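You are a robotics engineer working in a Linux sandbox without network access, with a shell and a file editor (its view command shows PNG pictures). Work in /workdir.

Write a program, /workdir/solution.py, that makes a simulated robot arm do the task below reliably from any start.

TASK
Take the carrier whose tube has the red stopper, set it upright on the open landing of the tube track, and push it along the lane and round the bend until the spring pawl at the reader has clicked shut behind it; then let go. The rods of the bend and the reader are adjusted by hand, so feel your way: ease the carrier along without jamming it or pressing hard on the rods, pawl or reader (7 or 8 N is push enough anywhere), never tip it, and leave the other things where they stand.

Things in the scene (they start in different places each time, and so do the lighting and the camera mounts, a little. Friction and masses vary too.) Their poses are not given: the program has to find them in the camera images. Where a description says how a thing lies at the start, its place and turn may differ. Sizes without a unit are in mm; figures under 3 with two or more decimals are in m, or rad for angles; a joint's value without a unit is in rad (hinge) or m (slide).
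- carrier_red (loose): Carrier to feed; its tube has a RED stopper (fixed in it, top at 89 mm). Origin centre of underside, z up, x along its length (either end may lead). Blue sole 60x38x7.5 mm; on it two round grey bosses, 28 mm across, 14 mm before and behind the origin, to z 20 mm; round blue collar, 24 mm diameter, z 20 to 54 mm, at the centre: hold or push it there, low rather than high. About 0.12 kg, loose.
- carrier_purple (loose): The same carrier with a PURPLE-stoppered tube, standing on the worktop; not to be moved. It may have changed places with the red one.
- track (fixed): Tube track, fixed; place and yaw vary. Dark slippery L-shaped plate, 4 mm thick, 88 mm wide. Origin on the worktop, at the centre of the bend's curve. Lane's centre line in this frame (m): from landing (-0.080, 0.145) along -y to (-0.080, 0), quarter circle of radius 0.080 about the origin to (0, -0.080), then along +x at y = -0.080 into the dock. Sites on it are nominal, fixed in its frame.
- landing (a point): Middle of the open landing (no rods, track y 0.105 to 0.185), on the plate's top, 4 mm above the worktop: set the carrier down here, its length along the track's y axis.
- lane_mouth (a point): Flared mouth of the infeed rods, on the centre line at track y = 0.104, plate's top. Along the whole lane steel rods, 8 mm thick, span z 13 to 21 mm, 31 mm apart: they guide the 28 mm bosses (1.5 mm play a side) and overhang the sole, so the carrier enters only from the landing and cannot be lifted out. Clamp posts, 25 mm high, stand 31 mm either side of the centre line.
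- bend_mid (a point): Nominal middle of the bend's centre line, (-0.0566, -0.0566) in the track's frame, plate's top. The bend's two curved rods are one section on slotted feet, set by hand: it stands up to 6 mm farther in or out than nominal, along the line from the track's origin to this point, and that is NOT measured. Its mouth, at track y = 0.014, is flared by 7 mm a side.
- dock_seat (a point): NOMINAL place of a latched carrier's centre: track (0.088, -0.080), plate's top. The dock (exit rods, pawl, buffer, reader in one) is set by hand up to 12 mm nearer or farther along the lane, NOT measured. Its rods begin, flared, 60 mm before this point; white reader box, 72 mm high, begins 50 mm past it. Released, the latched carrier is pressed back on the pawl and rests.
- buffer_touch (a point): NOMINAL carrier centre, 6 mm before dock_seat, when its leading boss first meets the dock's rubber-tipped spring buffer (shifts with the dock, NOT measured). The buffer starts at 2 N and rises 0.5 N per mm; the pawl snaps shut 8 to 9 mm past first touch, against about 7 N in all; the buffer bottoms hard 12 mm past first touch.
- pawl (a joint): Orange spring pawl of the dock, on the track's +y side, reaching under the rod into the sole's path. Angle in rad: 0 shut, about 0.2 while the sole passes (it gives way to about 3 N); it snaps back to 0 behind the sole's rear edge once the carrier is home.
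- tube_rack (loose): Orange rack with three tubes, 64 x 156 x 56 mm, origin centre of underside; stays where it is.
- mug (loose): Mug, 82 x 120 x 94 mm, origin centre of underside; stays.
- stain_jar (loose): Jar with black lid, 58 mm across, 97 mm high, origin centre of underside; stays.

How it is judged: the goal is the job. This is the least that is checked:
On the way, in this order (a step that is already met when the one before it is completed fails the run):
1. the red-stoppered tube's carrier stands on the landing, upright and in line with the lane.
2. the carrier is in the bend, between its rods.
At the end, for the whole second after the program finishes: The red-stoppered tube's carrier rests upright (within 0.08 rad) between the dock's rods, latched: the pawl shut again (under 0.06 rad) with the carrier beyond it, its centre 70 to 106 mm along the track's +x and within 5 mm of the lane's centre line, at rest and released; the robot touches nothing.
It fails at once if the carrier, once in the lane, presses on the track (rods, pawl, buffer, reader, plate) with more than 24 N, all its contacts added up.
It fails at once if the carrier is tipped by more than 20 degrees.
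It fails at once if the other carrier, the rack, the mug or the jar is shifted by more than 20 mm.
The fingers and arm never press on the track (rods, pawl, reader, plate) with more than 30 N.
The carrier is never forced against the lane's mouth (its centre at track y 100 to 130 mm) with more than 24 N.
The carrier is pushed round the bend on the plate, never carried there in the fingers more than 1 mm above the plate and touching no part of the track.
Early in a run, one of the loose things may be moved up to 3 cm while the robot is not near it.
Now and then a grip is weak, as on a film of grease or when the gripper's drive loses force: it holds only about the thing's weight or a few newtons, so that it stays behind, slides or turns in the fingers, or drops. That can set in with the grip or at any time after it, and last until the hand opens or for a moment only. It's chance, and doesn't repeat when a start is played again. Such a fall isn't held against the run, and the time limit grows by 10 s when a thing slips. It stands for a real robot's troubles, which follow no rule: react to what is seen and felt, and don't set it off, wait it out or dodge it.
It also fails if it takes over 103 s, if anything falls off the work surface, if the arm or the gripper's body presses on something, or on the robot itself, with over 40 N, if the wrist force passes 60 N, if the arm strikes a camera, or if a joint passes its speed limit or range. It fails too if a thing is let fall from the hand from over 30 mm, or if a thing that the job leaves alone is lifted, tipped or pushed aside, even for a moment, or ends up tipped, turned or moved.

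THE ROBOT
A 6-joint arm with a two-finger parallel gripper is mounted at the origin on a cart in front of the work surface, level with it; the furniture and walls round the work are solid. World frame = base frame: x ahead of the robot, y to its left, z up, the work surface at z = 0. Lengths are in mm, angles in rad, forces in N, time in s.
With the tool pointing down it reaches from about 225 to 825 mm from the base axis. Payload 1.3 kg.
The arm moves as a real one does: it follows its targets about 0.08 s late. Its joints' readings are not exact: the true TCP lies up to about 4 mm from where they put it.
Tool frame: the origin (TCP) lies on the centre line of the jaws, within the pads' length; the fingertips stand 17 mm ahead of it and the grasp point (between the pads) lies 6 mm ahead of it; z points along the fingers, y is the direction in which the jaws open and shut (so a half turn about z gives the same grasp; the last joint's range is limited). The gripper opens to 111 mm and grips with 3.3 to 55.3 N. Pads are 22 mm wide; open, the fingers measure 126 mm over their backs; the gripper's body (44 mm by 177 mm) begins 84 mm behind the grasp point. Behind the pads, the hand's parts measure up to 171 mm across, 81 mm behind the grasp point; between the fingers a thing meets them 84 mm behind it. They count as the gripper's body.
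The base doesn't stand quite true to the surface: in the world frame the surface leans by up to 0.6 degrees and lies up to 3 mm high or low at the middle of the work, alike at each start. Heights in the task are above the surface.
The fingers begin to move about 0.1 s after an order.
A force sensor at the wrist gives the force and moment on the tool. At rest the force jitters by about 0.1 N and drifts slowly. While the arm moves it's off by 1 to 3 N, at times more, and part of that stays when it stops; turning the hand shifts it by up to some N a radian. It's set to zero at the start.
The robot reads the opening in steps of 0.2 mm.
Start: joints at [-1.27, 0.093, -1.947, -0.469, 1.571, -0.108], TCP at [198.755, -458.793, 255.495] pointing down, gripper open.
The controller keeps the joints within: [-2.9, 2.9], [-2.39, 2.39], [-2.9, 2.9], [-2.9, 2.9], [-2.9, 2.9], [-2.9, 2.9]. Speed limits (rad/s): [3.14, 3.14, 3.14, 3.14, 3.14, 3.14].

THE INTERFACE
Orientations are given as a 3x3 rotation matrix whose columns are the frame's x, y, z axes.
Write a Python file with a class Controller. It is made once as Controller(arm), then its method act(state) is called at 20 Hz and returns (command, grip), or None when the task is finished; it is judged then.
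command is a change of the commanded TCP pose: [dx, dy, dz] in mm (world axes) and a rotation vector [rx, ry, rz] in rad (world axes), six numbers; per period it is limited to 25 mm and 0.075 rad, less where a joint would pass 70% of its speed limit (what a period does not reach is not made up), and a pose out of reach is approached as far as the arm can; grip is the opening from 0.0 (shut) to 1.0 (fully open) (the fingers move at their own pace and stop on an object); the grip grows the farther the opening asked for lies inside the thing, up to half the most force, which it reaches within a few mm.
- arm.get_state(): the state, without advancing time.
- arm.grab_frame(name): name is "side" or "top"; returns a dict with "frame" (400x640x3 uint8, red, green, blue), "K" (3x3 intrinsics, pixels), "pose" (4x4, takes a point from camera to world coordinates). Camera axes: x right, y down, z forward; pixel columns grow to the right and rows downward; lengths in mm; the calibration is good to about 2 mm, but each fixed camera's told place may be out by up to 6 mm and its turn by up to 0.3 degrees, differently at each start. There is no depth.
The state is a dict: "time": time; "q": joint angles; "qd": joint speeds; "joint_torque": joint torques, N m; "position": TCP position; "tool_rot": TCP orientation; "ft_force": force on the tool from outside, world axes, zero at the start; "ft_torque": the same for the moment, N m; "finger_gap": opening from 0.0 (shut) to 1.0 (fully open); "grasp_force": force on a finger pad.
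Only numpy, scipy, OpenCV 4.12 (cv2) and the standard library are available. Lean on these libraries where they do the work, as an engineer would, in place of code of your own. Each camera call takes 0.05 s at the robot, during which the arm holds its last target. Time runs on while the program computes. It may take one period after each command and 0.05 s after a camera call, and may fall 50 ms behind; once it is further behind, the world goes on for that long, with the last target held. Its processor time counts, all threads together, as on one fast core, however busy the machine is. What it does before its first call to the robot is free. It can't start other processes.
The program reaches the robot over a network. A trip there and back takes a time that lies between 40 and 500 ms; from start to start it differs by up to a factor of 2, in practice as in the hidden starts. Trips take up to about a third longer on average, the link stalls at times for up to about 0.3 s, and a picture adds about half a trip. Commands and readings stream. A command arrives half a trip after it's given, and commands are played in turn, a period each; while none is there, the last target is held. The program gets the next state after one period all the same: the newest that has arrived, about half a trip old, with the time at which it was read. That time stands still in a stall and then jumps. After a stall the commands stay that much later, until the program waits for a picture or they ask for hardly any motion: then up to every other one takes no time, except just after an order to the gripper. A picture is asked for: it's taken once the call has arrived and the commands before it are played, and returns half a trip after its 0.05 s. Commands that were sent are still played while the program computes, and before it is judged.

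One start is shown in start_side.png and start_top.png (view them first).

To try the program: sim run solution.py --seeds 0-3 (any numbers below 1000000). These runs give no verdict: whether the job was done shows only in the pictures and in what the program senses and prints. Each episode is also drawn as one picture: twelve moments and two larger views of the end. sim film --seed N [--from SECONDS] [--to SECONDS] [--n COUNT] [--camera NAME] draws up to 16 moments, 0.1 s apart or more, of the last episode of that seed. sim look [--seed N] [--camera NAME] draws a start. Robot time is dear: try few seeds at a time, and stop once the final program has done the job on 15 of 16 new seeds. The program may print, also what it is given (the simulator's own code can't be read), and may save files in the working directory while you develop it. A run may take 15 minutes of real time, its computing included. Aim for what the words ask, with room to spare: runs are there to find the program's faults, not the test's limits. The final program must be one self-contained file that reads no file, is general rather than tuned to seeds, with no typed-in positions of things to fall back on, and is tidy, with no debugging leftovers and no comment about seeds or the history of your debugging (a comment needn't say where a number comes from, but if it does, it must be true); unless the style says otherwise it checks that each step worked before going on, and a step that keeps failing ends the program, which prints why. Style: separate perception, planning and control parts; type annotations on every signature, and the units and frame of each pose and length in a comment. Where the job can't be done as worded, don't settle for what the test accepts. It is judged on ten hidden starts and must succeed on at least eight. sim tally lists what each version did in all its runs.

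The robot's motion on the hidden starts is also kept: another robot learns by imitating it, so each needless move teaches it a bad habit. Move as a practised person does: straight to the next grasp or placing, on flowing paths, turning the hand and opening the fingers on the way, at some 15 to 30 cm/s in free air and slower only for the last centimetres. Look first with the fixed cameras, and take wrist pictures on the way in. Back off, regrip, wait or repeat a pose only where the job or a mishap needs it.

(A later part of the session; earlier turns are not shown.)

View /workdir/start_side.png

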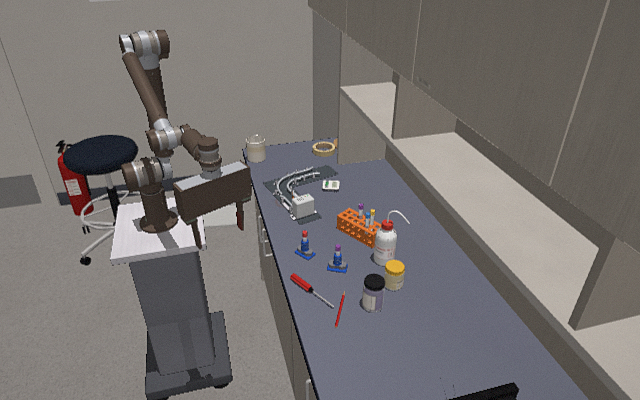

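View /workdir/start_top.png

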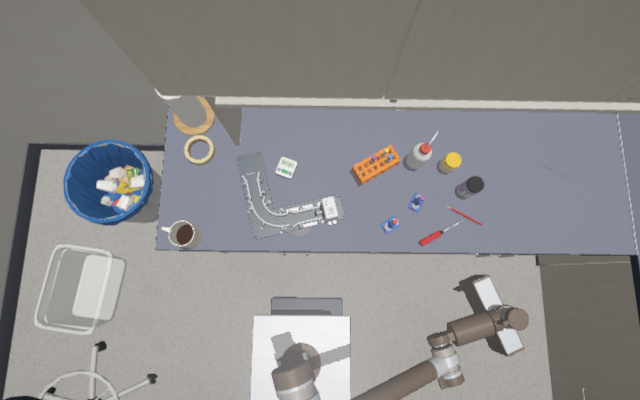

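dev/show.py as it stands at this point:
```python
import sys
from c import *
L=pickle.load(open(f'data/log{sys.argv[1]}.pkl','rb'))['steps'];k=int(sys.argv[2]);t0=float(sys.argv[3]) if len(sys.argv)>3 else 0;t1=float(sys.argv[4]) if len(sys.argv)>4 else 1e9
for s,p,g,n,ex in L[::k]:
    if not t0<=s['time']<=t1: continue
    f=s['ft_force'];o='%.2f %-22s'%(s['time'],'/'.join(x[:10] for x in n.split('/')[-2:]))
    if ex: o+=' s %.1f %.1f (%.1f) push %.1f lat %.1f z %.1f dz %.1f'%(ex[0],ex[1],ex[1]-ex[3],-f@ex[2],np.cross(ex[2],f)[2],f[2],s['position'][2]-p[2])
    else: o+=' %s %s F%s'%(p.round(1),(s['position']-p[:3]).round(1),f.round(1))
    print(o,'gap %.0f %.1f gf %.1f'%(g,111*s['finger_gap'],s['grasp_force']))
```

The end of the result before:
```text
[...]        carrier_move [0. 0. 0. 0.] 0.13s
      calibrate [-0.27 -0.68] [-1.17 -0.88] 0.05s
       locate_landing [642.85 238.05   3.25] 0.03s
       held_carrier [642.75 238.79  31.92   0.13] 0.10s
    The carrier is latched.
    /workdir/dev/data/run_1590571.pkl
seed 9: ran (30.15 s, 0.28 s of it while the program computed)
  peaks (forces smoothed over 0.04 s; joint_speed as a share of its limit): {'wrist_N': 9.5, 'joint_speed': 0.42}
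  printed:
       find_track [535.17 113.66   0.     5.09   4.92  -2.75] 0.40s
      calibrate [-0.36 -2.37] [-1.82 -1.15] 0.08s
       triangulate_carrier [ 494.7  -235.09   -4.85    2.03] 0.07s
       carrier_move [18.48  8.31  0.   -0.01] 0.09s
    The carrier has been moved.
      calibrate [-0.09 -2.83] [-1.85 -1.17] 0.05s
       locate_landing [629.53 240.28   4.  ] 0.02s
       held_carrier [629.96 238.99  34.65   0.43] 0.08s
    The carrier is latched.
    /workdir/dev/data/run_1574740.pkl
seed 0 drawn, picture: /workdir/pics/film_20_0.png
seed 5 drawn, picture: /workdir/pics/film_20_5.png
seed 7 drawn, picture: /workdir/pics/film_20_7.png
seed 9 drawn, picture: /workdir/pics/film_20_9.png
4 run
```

```bash
cd /workdir/dev; python3 summ.py 0 5 7 9; python3 show.py 0 2 22 37
```

View /tmp/z.png

```text
0 T 34.6 touch err -2.5 maxdepth 11.9 peak 8.1 rest 7.0 | lane max 3.0 at 307 | dz -0.4 3.6 turn dz -10.5 | feel 16 steps F 6.8 | Fz dock 3.9 lat 3.8
5 T 28.9 touch err -3.7 maxdepth 11.2 peak 8.5 rest 7.7 | lane max 3.7 at 287 | dz -0.5 3.6 turn dz -7.1 | feel 17 steps F 6.5 | Fz dock 4.7 lat 2.2
7 T 29.6 touch err -4.9 maxdepth 11.4 peak 8.5 rest 7.2 | lane max 3.3 at 303 | dz -0.3 4.4 turn dz -10.9 | feel 16 steps F 6.4 | Fz dock 4.7 lat 1.6
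9 T 28.7 touch err -3.7 maxdepth 11.5 peak 8.5 rest 7.2 | lane max 3.8 at 293 | dz -0.3 3.0 turn dz -11.0 | feel 14 steps F 6.7 | Fz dock 4.4 lat 2.1
22.02 feed/push_to_bu        s 321.1 313.1 (-52.0) push 1.9 lat -2.4 z 1.1 dz -0.0 gap 34 33.9 gf 1.2
22.12 feed/push_to_bu        s 323.6 315.7 (-49.4) push 1.2 lat -2.9 z 0.7 dz -0.3 gap 34 33.9 gf 0.9
22.23 feed/push_to_bu        s 326.1 318.6 (-46.6) push 1.7 lat -2.7 z 0.5 dz -0.3 gap 34 33.9 gf 1.0
22.32 feed/push_to_bu        s 328.6 321.0 (-44.2) push 2.0 lat -2.4 z 0.5 dz -0.4 gap 34 33.9 gf 0.9
22.42 feed/push_to_bu        s 331.1 323.6 (-41.6) push 1.7 lat -2.9 z -0.2 dz -0.3 gap 34 33.9 gf 0.8
22.52 feed/push_to_bu        s 333.6 326.4 (-38.7) push 1.5 lat -2.6 z -0.1 dz -0.2 gap 34 33.9 gf 0.7
22.61 feed/push_to_bu        s 336.1 328.7 (-36.5) push 1.1 lat -3.5 z 0.3 dz 0.0 gap 34 33.9 gf 0.6
22.72 feed/push_to_bu        s 338.6 332.1 (-33.1) push -0.2 lat -2.3 z 0.0 dz 0.4 gap 34 33.9 gf 0.1
22.82 feed/push_to_bu        s 341.1 333.5 (-31.7) push 1.7 lat -1.7 z 0.3 dz 0.4 gap 34 33.9 gf 0.6
22.92 feed/push_to_bu        s 343.6 335.4 (-29.8) push 1.5 lat -1.8 z 0.8 dz 0.3 gap 34 33.9 gf 0.7
23.02 feed/push_to_bu        s 346.0 337.9 (-27.3) push 1.5 lat -2.2 z 0.5 dz 0.2 gap 34 33.9 gf 0.7
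23.12 feed/push_to_bu        s 348.1 340.5 (-24.7) push 1.2 lat -1.9 z 0.3 dz 0.1 gap 34 33.9 gf 0.6
23.22 feed/push_to_bu        s 350.0 343.3 (-21.9) push 1.2 lat -2.0 z 0.3 dz 0.1 gap 34 33.9 gf 0.5
23.32 feed/push_to_bu        s 351.7 345.7 (-19.5) push 1.0 lat -1.7 z 0.1 dz 0.1 gap 34 33.9 gf 0.5
23.43 feed/push_to_bu        s 353.2 348.0 (-17.2) push 0.9 lat -1.6 z 0.4 dz 0.1 gap 34 33.9 gf 0.5
23.52 feed/push_to_bu        s 354.5 349.8 (-15.4) push 1.5 lat -1.8 z 0.2 dz 0.0 gap 34 33.9 gf 0.5
23.62 feed/push_to_bu        s 355.7 351.5 (-13.7) push 0.6 lat -1.8 z -0.0 dz 0.0 gap 34 33.9 gf 0.5
23.72 feed/push_to_bu        s 356.7 353.0 (-12.2) push 0.9 lat -2.2 z 0.6 dz 0.0 gap 34 33.9 gf 0.5
23.81 feed/push_to_bu        s 357.7 354.2 (-11.0) push 0.8 lat -1.6 z 0.1 dz -0.0 gap 34 33.9 gf 0.5
23.92 feed/push_to_bu        s 358.5 355.5 (-9.6) push 0.5 lat -1.9 z -0.2 dz -0.0 gap 34 33.9 gf 0.5
24.02 feed/push_to_bu        s 359.3 356.7 (-8.5) push 1.0 lat -2.0 z -0.4 dz -0.0 gap 34 33.9 gf 0.4
24.06 feed/push_to_bu        s 360.1 357.1 (-8.0) push 0.7 lat -1.9 z -0.6 dz -0.0 gap 34 33.9 gf 0.4
24.06 feed/push_to_bu        s 360.9 357.1 (-8.0) push 0.7 lat -1.9 z -0.6 dz -0.0 gap 34 33.9 gf 0.4
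24.32 feed/push_to_bu        s 361.7 359.1 (-6.0) push 0.4 lat -1.9 z 0.1 dz -0.0 gap 34 33.9 gf 0.3
24.41 feed/push_to_bu        s 362.5 359.2 (-6.0) push 0.4 lat -1.9 z 0.2 dz -0.0 gap 34 33.9 gf 0.3
24.52 feed/push_to_bu        s 363.3 359.6 (-5.6) push 0.4 lat -2.4 z 0.5 dz -0.0 gap 34 33.9 gf 0.4
24.62 feed/push_to_bu        s 364.1 360.5 (-4.7) push 0.7 lat -1.8 z 0.5 dz -0.0 gap 34 33.9 gf 0.4
24.71 feed/push_to_bu        s 364.9 361.1 (-4.0) push 0.8 lat -2.5 z 0.2 dz -0.0 gap 34 33.9 gf 0.4
24.82 feed/push_to_bu        s 365.7 362.1 (-3.1) push 1.0 lat -2.3 z -0.1 dz -0.0 gap 34 33.9 gf 0.4
24.92 feed/push_to_bu        s 366.5 362.5 (-2.6) push 1.2 lat -2.7 z 0.5 dz -0.1 gap 34 33.9 gf 0.6
25.01 feed/push_to_bu        s 367.3 362.7 (-2.5) push 1.8 lat -3.0 z 0.8 dz -0.2 gap 34 33.9 gf 1.0
25.12 feed/press_home        s 368.1 362.8 (-2.4) push 2.6 lat -3.1 z 1.0 dz -0.3 gap 34 33.9 gf 1.4
25.22 feed/press_home        s 368.9 363.4 (-1.8) push 2.7 lat -3.0 z 1.4 dz -0.4 gap 34 33.9 gf 1.6
25.32 feed/press_home        s 369.7 364.2 (-1.0) push 3.3 lat -3.3 z 1.3 dz -0.4 gap 34 33.9 gf 1.8
25.42 feed/press_home        s 370.5 365.1 (-0.0) push 3.9 lat -2.9 z 1.5 dz -0.3 gap 34 33.9 gf 2.0
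25.52 feed/press_home        s 371.3 366.0 (0.8) push 4.0 lat -3.2 z 1.6 dz -0.2 gap 34 33.9 gf 2.2
25.62 feed/press_home        s 372.0 366.9 (1.7) push 4.3 lat -3.1 z 2.0 dz -0.2 gap 34 33.9 gf 2.4
25.72 feed/press_home        s 372.6 367.7 (2.5) push 5.3 lat -3.6 z 2.3 dz -0.1 gap 34 33.9 gf 2.6
25.82 feed/press_home        s 373.2 368.2 (3.1) push 5.3 lat -3.5 z 2.4 dz -0.2 gap 34 33.9 gf 2.7
25.92 feed/press_home        s 373.7 368.7 (3.5) push 5.6 lat -3.2 z 2.5 dz -0.1 gap 34 34.2 gf 2.9
26.02 feed/press_home        s 374.1 369.2 (4.1) push 5.8 lat -3.4 z 3.1 dz -0.2 gap 34 34.2 gf 3.0
26.12 feed/press_home        s 374.5 369.7 (4.5) push 5.8 lat -3.2 z 3.2 dz -0.2 gap 34 34.2 gf 3.2
26.21 feed/press_home        s 374.9 370.1 (4.9) push 5.9 lat -3.3 z 2.6 dz -0.2 gap 34 34.2 gf 3.2
26.32 feed/press_home        s 375.2 370.4 (5.3) push 6.1 lat -3.3 z 2.6 dz -0.2 gap 34 34.2 gf 3.3
26.43 feed/press_home        s 375.6 370.8 (5.6) push 6.1 lat -3.4 z 2.6 dz -0.2 gap 34 34.2 gf 3.4
26.52 feed/press_home        s 375.9 371.1 (5.9) push 6.8 lat -3.4 z 3.2 dz -0.2 gap 34 34.2 gf 3.5
26.62 feed/press_home        s 376.3 371.4 (6.2) push 6.8 lat -3.5 z 2.8 dz -0.2 gap 34 34.2 gf 3.6
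26.71 feed/press_home        s 376.6 371.8 (6.7) push 7.0 lat -3.5 z 3.1 dz -0.2 gap 34 34.2 gf 3.7
26.82 feed/press_home        s 377.0 372.3 (7.1) push 6.9 lat -3.5 z 3.4 dz -0.2 gap 34 34.2 gf 3.8
26.92 feed/press_home        s 377.3 372.5 (7.3) push 7.2 lat -3.5 z 3.4 dz -0.2 gap 34 34.2 gf 3.9
26.92 feed/press_home        s 377.7 372.5 (7.3) push 7.2 lat -3.5 z 3.4 dz -0.2 gap 34 34.2 gf 3.9
26.92 feed/press_home        s 378.0 372.5 (7.3) push 7.2 lat -3.5 z 3.4 dz -0.2 gap 34 34.2 gf 3.9
27.22 press_home/hold        s 378.0 373.1 (7.9) push 7.1 lat -3.2 z 3.1 dz -0.3 gap 34 34.2 gf 3.8
27.32 feed/ease_off          s 377.3 373.5 (8.4) push 7.0 lat -2.7 z 2.5 dz -0.2 gap 34 34.2 gf 3.6
27.42 feed/ease_off          s 375.9 374.1 (8.9) push 6.8 lat -2.0 z 2.3 dz -0.2 gap 34 34.2 gf 3.5
27.52 feed/ease_off          s 374.5 374.1 (8.9) push 7.0 lat -1.7 z 2.4 dz -0.2 gap 34 34.2 gf 3.5
27.62 feed/ease_off          s 373.1 374.1 (8.9) push 7.1 lat -1.9 z 2.4 dz -0.2 gap 34 34.2 gf 3.6
27.72 feed/ease_off          s 371.7 374.1 (9.0) push 7.0 lat -2.0 z 2.1 dz -0.2 gap 34 34.2 gf 3.6
27.82 feed/ease_off          s 370.3 374.1 (9.0) push 6.8 lat -2.0 z 2.3 dz -0.2 gap 34 34.2 gf 3.6
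27.91 feed/ease_off          s 368.9 374.0 (8.8) push 5.7 lat -2.0 z 1.8 dz -0.2 gap 34 34.2 gf 3.2
28.02 feed/ease_off          s 367.5 373.3 (8.1) push 5.9 lat -1.9 z 1.6 dz -0.2 gap 34 34.2 gf 3.0
28.12 feed/ease_off          s 366.1 372.4 (7.2) push 5.5 lat -2.0 z 2.0 dz -0.2 gap 34 34.2 gf 2.8
28.22 feed/ease_off          s 364.7 371.9 (6.8) push 4.6 lat -1.8 z 1.6 dz -0.2 gap 34 33.9 gf 2.3
28.32 feed/ease_off          s 363.3 371.1 (6.0) push 3.5 lat -1.2 z 1.5 dz -0.5 gap 34 33.9 gf 1.7
28.42 feed/ease_off          s 363.1 370.2 (5.0) push 1.3 lat -2.4 z 0.9 dz -1.9 gap 34 33.9 gf 0.7
28.42 feed/ease_off          s 362.9 370.2 (5.0) push 1.3 lat -2.4 z 0.9 dz -1.9 gap 34 33.9 gf 0.7
28.42 feed/ease_off          s 362.7 370.2 (5.0) push 1.3 lat -2.4 z 0.9 dz -1.9 gap 34 33.9 gf 0.7
28.72 feed/press_home        s 363.0 365.4 (0.2) push -0.1 lat -1.7 z 0.1 dz -0.8 gap 34 33.9 gf 0.0
28.82 feed/press_home        s 363.8 364.5 (-0.7) push -0.5 lat -2.3 z -0.2 dz -0.4 gap 34 33.9 gf 0.0
28.92 feed/press_home        s 364.6 363.5 (-1.6) push -0.4 lat -2.4 z 0.0 dz -0.1 gap 34 33.9 gf 0.0
29.01 feed/press_home        s 365.4 363.2 (-2.0) push -0.3 lat -1.9 z 0.3 dz -0.0 gap 34 33.9 gf 0.0
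29.12 feed/press_home        s 366.2 363.0 (-2.1) push -0.5 lat -2.0 z 0.2 dz -0.1 gap 34 33.9 gf 0.0
29.22 feed/press_home        s 367.0 363.1 (-2.1) push -0.8 lat -2.3 z -0.2 dz -0.1 gap 34 33.9 gf 0.0
29.32 feed/press_home        s 367.8 363.2 (-2.0) push -0.7 lat -2.1 z 0.4 dz -0.1 gap 34 33.9 gf 0.0
29.42 feed/press_home        s 368.6 364.1 (-1.1) push -0.5 lat -2.2 z 0.4 dz -0.0 gap 34 33.9 gf 0.0
29.52 feed/press_home        s 369.4 365.3 (0.1) push 0.5 lat -2.3 z -0.6 dz -0.0 gap 34 33.9 gf 0.0
29.62 feed/press_home        s 370.2 366.9 (1.7) push 0.4 lat -2.4 z -0.5 dz 0.6 gap 34 33.9 gf 0.0
29.72 feed/press_home        s 370.9 368.2 (3.1) push -0.3 lat -2.1 z -0.4 dz 1.0 gap 34 33.9 gf 0.0
29.82 feed/press_home        s 371.4 369.4 (4.2) push 0.5 lat -2.0 z 0.1 dz 1.4 gap 34 33.9 gf 0.0
29.92 feed/press_home        s 371.9 369.6 (4.4) push 1.1 lat -2.3 z -0.0 dz 1.4 gap 34 33.9 gf 0.4
30.02 feed/press_home        s 372.4 369.7 (4.5) push 1.7 lat -2.6 z 0.0 dz 1.4 gap 34 33.9 gf 0.8
30.12 feed/press_home        s 372.9 369.7 (4.6) push 2.7 lat -2.7 z 1.3 dz 1.2 gap 34 33.9 gf 1.3
30.15 feed/press_home        s 373.4 369.8 (4.6) push 2.6 lat -2.9 z 1.4 dz 1.1 gap 34 33.9 gf 1.4
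30.15 feed/press_home        s 373.9 369.8 (4.6) push 2.6 lat -2.9 z 1.4 dz 1.1 gap 34 33.9 gf 1.4
30.43 feed/press_home        s 374.3 370.1 (4.9) push 4.7 lat -2.0 z 2.0 dz 0.3 gap 34 33.9 gf 2.5
30.52 feed/press_home        s 374.7 370.4 (5.2) push 4.9 lat -2.2 z 2.5 dz 0.1 gap 34 33.9 gf 2.7
30.62 feed/press_home        s 375.1 370.6 (5.5) push 5.4 lat -2.5 z 2.7 dz -0.1 gap 34 33.9 gf 2.9
30.72 feed/press_home        s 375.5 370.7 (5.6) push 6.0 lat -2.7 z 2.8 dz -0.2 gap 34 34.2 gf 3.0
30.81 feed/press_home        s 375.9 370.9 (5.7) push 6.1 lat -2.7 z 3.2 dz -0.2 gap 34 34.2 gf 3.1
30.92 feed/press_home        s 376.2 371.2 (6.0) push 6.0 lat -2.7 z 3.3 dz -0.2 gap 34 34.2 gf 3.2
31.01 feed/press_home        s 376.6 371.4 (6.3) push 6.3 lat -2.6 z 3.2 dz -0.2 gap 34 34.2 gf 3.3
31.12 feed/press_home        s 376.9 371.7 (6.5) push 6.3 lat -2.8 z 3.5 dz -0.2 gap 34 34.2 gf 3.4
31.22 feed/press_home        s 377.3 372.1 (6.9) push 6.5 lat -2.5 z 3.6 dz -0.2 gap 34 34.2 gf 3.5
31.32 feed/press_home        s 377.6 372.4 (7.2) push 6.7 lat -2.4 z 3.4 dz -0.2 gap 34 34.2 gf 3.6
31.41 feed/press_home        s 378.0 372.7 (7.6) push 6.9 lat -2.6 z 3.8 dz -0.2 gap 34 34.2 gf 3.6
31.51 feed/press_home        s 378.3 372.9 (7.8) push 7.2 lat -2.7 z 3.9 dz -0.2 gap 34 34.2 gf 3.7
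31.61 feed/press_home        s 378.7 373.3 (8.2) push 7.0 lat -2.6 z 3.3 dz -0.4 gap 34 34.2 gf 3.6
31.72 feed/press_home        s 379.0 373.5 (8.3) push 7.3 lat -2.7 z 3.5 dz -0.4 gap 34 34.2 gf 3.8
31.82 feed/press_home        s 379.4 373.7 (8.5) push 7.2 lat -2.5 z 3.8 dz -0.4 gap 34 34.2 gf 3.8
31.82 feed/press_home        s 379.7 373.7 (8.5) push 7.2 lat -2.5 z 3.8 dz -0.4 gap 34 34.2 gf 3.8
32.02 press_home/hold        s 379.9 374.0 (8.9) push 7.5 lat -2.7 z 3.7 dz -0.4 gap 34 34.2 gf 3.9
32.12 press_home/hold        s 379.9 374.0 (8.9) push 7.6 lat -2.8 z 3.8 dz -0.4 gap 34 34.2 gf 3.9
32.22 feed/ease_off          s 378.5 374.4 (9.2) push 7.6 lat -2.7 z 3.8 dz -0.4 gap 34 34.2 gf 4.0
32.32 feed/ease_off          s 377.1 374.6 (9.4) push 7.7 lat -2.7 z 3.9 dz -0.4 gap 34 34.2 gf 4.1
32.42 feed/ease_off          s 375.7 374.6 (9.4) push 7.8 lat -2.6 z 4.0 dz -0.4 gap 34 34.2 gf 4.1
32.52 feed/ease_off          s 374.3 374.6 (9.5) push 7.9 lat -2.8 z 3.9 dz -0.4 gap 34 34.2 gf 4.1
32.62 feed/ease_off          s 372.9 374.6 (9.5) push 7.4 lat -2.9 z 4.0 dz -0.4 gap 34 34.2 gf 4.1
32.72 feed/ease_off          s 371.5 374.6 (9.4) push 7.2 lat -2.8 z 3.8 dz -0.4 gap 34 34.2 gf 3.8
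32.82 feed/ease_off          s 370.1 374.4 (9.3) push 6.2 lat -2.9 z 3.3 dz -0.5 gap 34 34.2 gf 3.4
32.92 feed/ease_off          s 368.7 373.7 (8.6) push 5.9 lat -2.8 z 2.8 dz -0.5 gap 34 34.2 gf 3.2
33.02 feed/ease_off          s 367.3 372.7 (7.5) push 5.6 lat -3.0 z 2.5 dz -0.8 gap 34 34.2 gf 2.9
33.12 feed/ease_off          s 365.9 371.6 (6.5) push 5.4 lat -2.3 z 2.6 dz -1.1 gap 34 34.2 gf 2.7
33.22 feed/ease_off          s 364.5 370.8 (5.7) push 4.7 lat -2.0 z 2.5 dz -1.4 gap 34 33.9 gf 2.5
33.32 feed/ease_off          s 363.1 370.2 (5.0) push 3.3 lat -1.5 z 1.7 dz -1.5 gap 34 33.9 gf 1.9
33.42 feed/ease_off          s 362.9 369.9 (4.7) push 1.1 lat -1.8 z 0.7 dz -2.0 gap 34 33.9 gf 0.8
33.52 let_go/follow          s 362.9 369.2 (4.0) push -0.3 lat -2.6 z -0.0 dz -2.1 gap 46 33.9 gf 0.0
33.62 let_go/follow          s 362.9 366.3 (1.1) push 0.1 lat -1.4 z -0.2 dz -1.4 gap 46 33.9 gf 0.0
33.72 let_go/follow          s 362.9 365.5 (0.3) push -0.2 lat -1.8 z 0.0 dz -3.2 gap 46 33.9 gf 0.0
33.82 let_go/follow          s 362.9 360.9 (-4.3) push -0.5 lat -1.6 z 0.3 dz -10.6 gap 46 42.6 gf 0.0
33.92 let_go/follow          s 362.9 359.5 (-5.7) push -0.8 lat -2.3 z 0.5 dz -22.3 gap 46 45.5 gf 0.0
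34.02 let_go/follow          s 362.9 358.7 (-6.5) push -0.4 lat -2.6 z 0.7 dz -34.2 gap 46 46.0 gf 0.0
34.12 let_go/follow          s 362.9 357.6 (-7.6) push -0.3 lat -2.3 z -0.3 dz -41.4 gap 46 46.0 gf 0.0
34.22 let_go/follow          s 362.9 357.7 (-7.4) push -0.3 lat -2.9 z -0.6 dz -41.6 gap 46 46.0 gf 0.0
34.32 let_go/follow          s 362.9 357.9 (-7.3) push -0.8 lat -2.3 z -1.5 dz -35.7 gap 46 46.0 gf 0.0
34.42 let_go/follow          s 362.9 357.9 (-7.2) push -0.6 lat -3.5 z 0.4 dz -24.5 gap 46 46.0 gf 0.0
34.52 let_go/follow          s 362.9 358.1 (-7.1) push 0.3 lat -1.3 z 1.1 dz -11.9 gap 46 46.0 gf 0.0
34.62                        [498.1 -39.6 122.    0.4] [-1.8  0.5 -3.8] F[-2.5 -1.1  0.5] gap 46 46.0 gf 0.0
```

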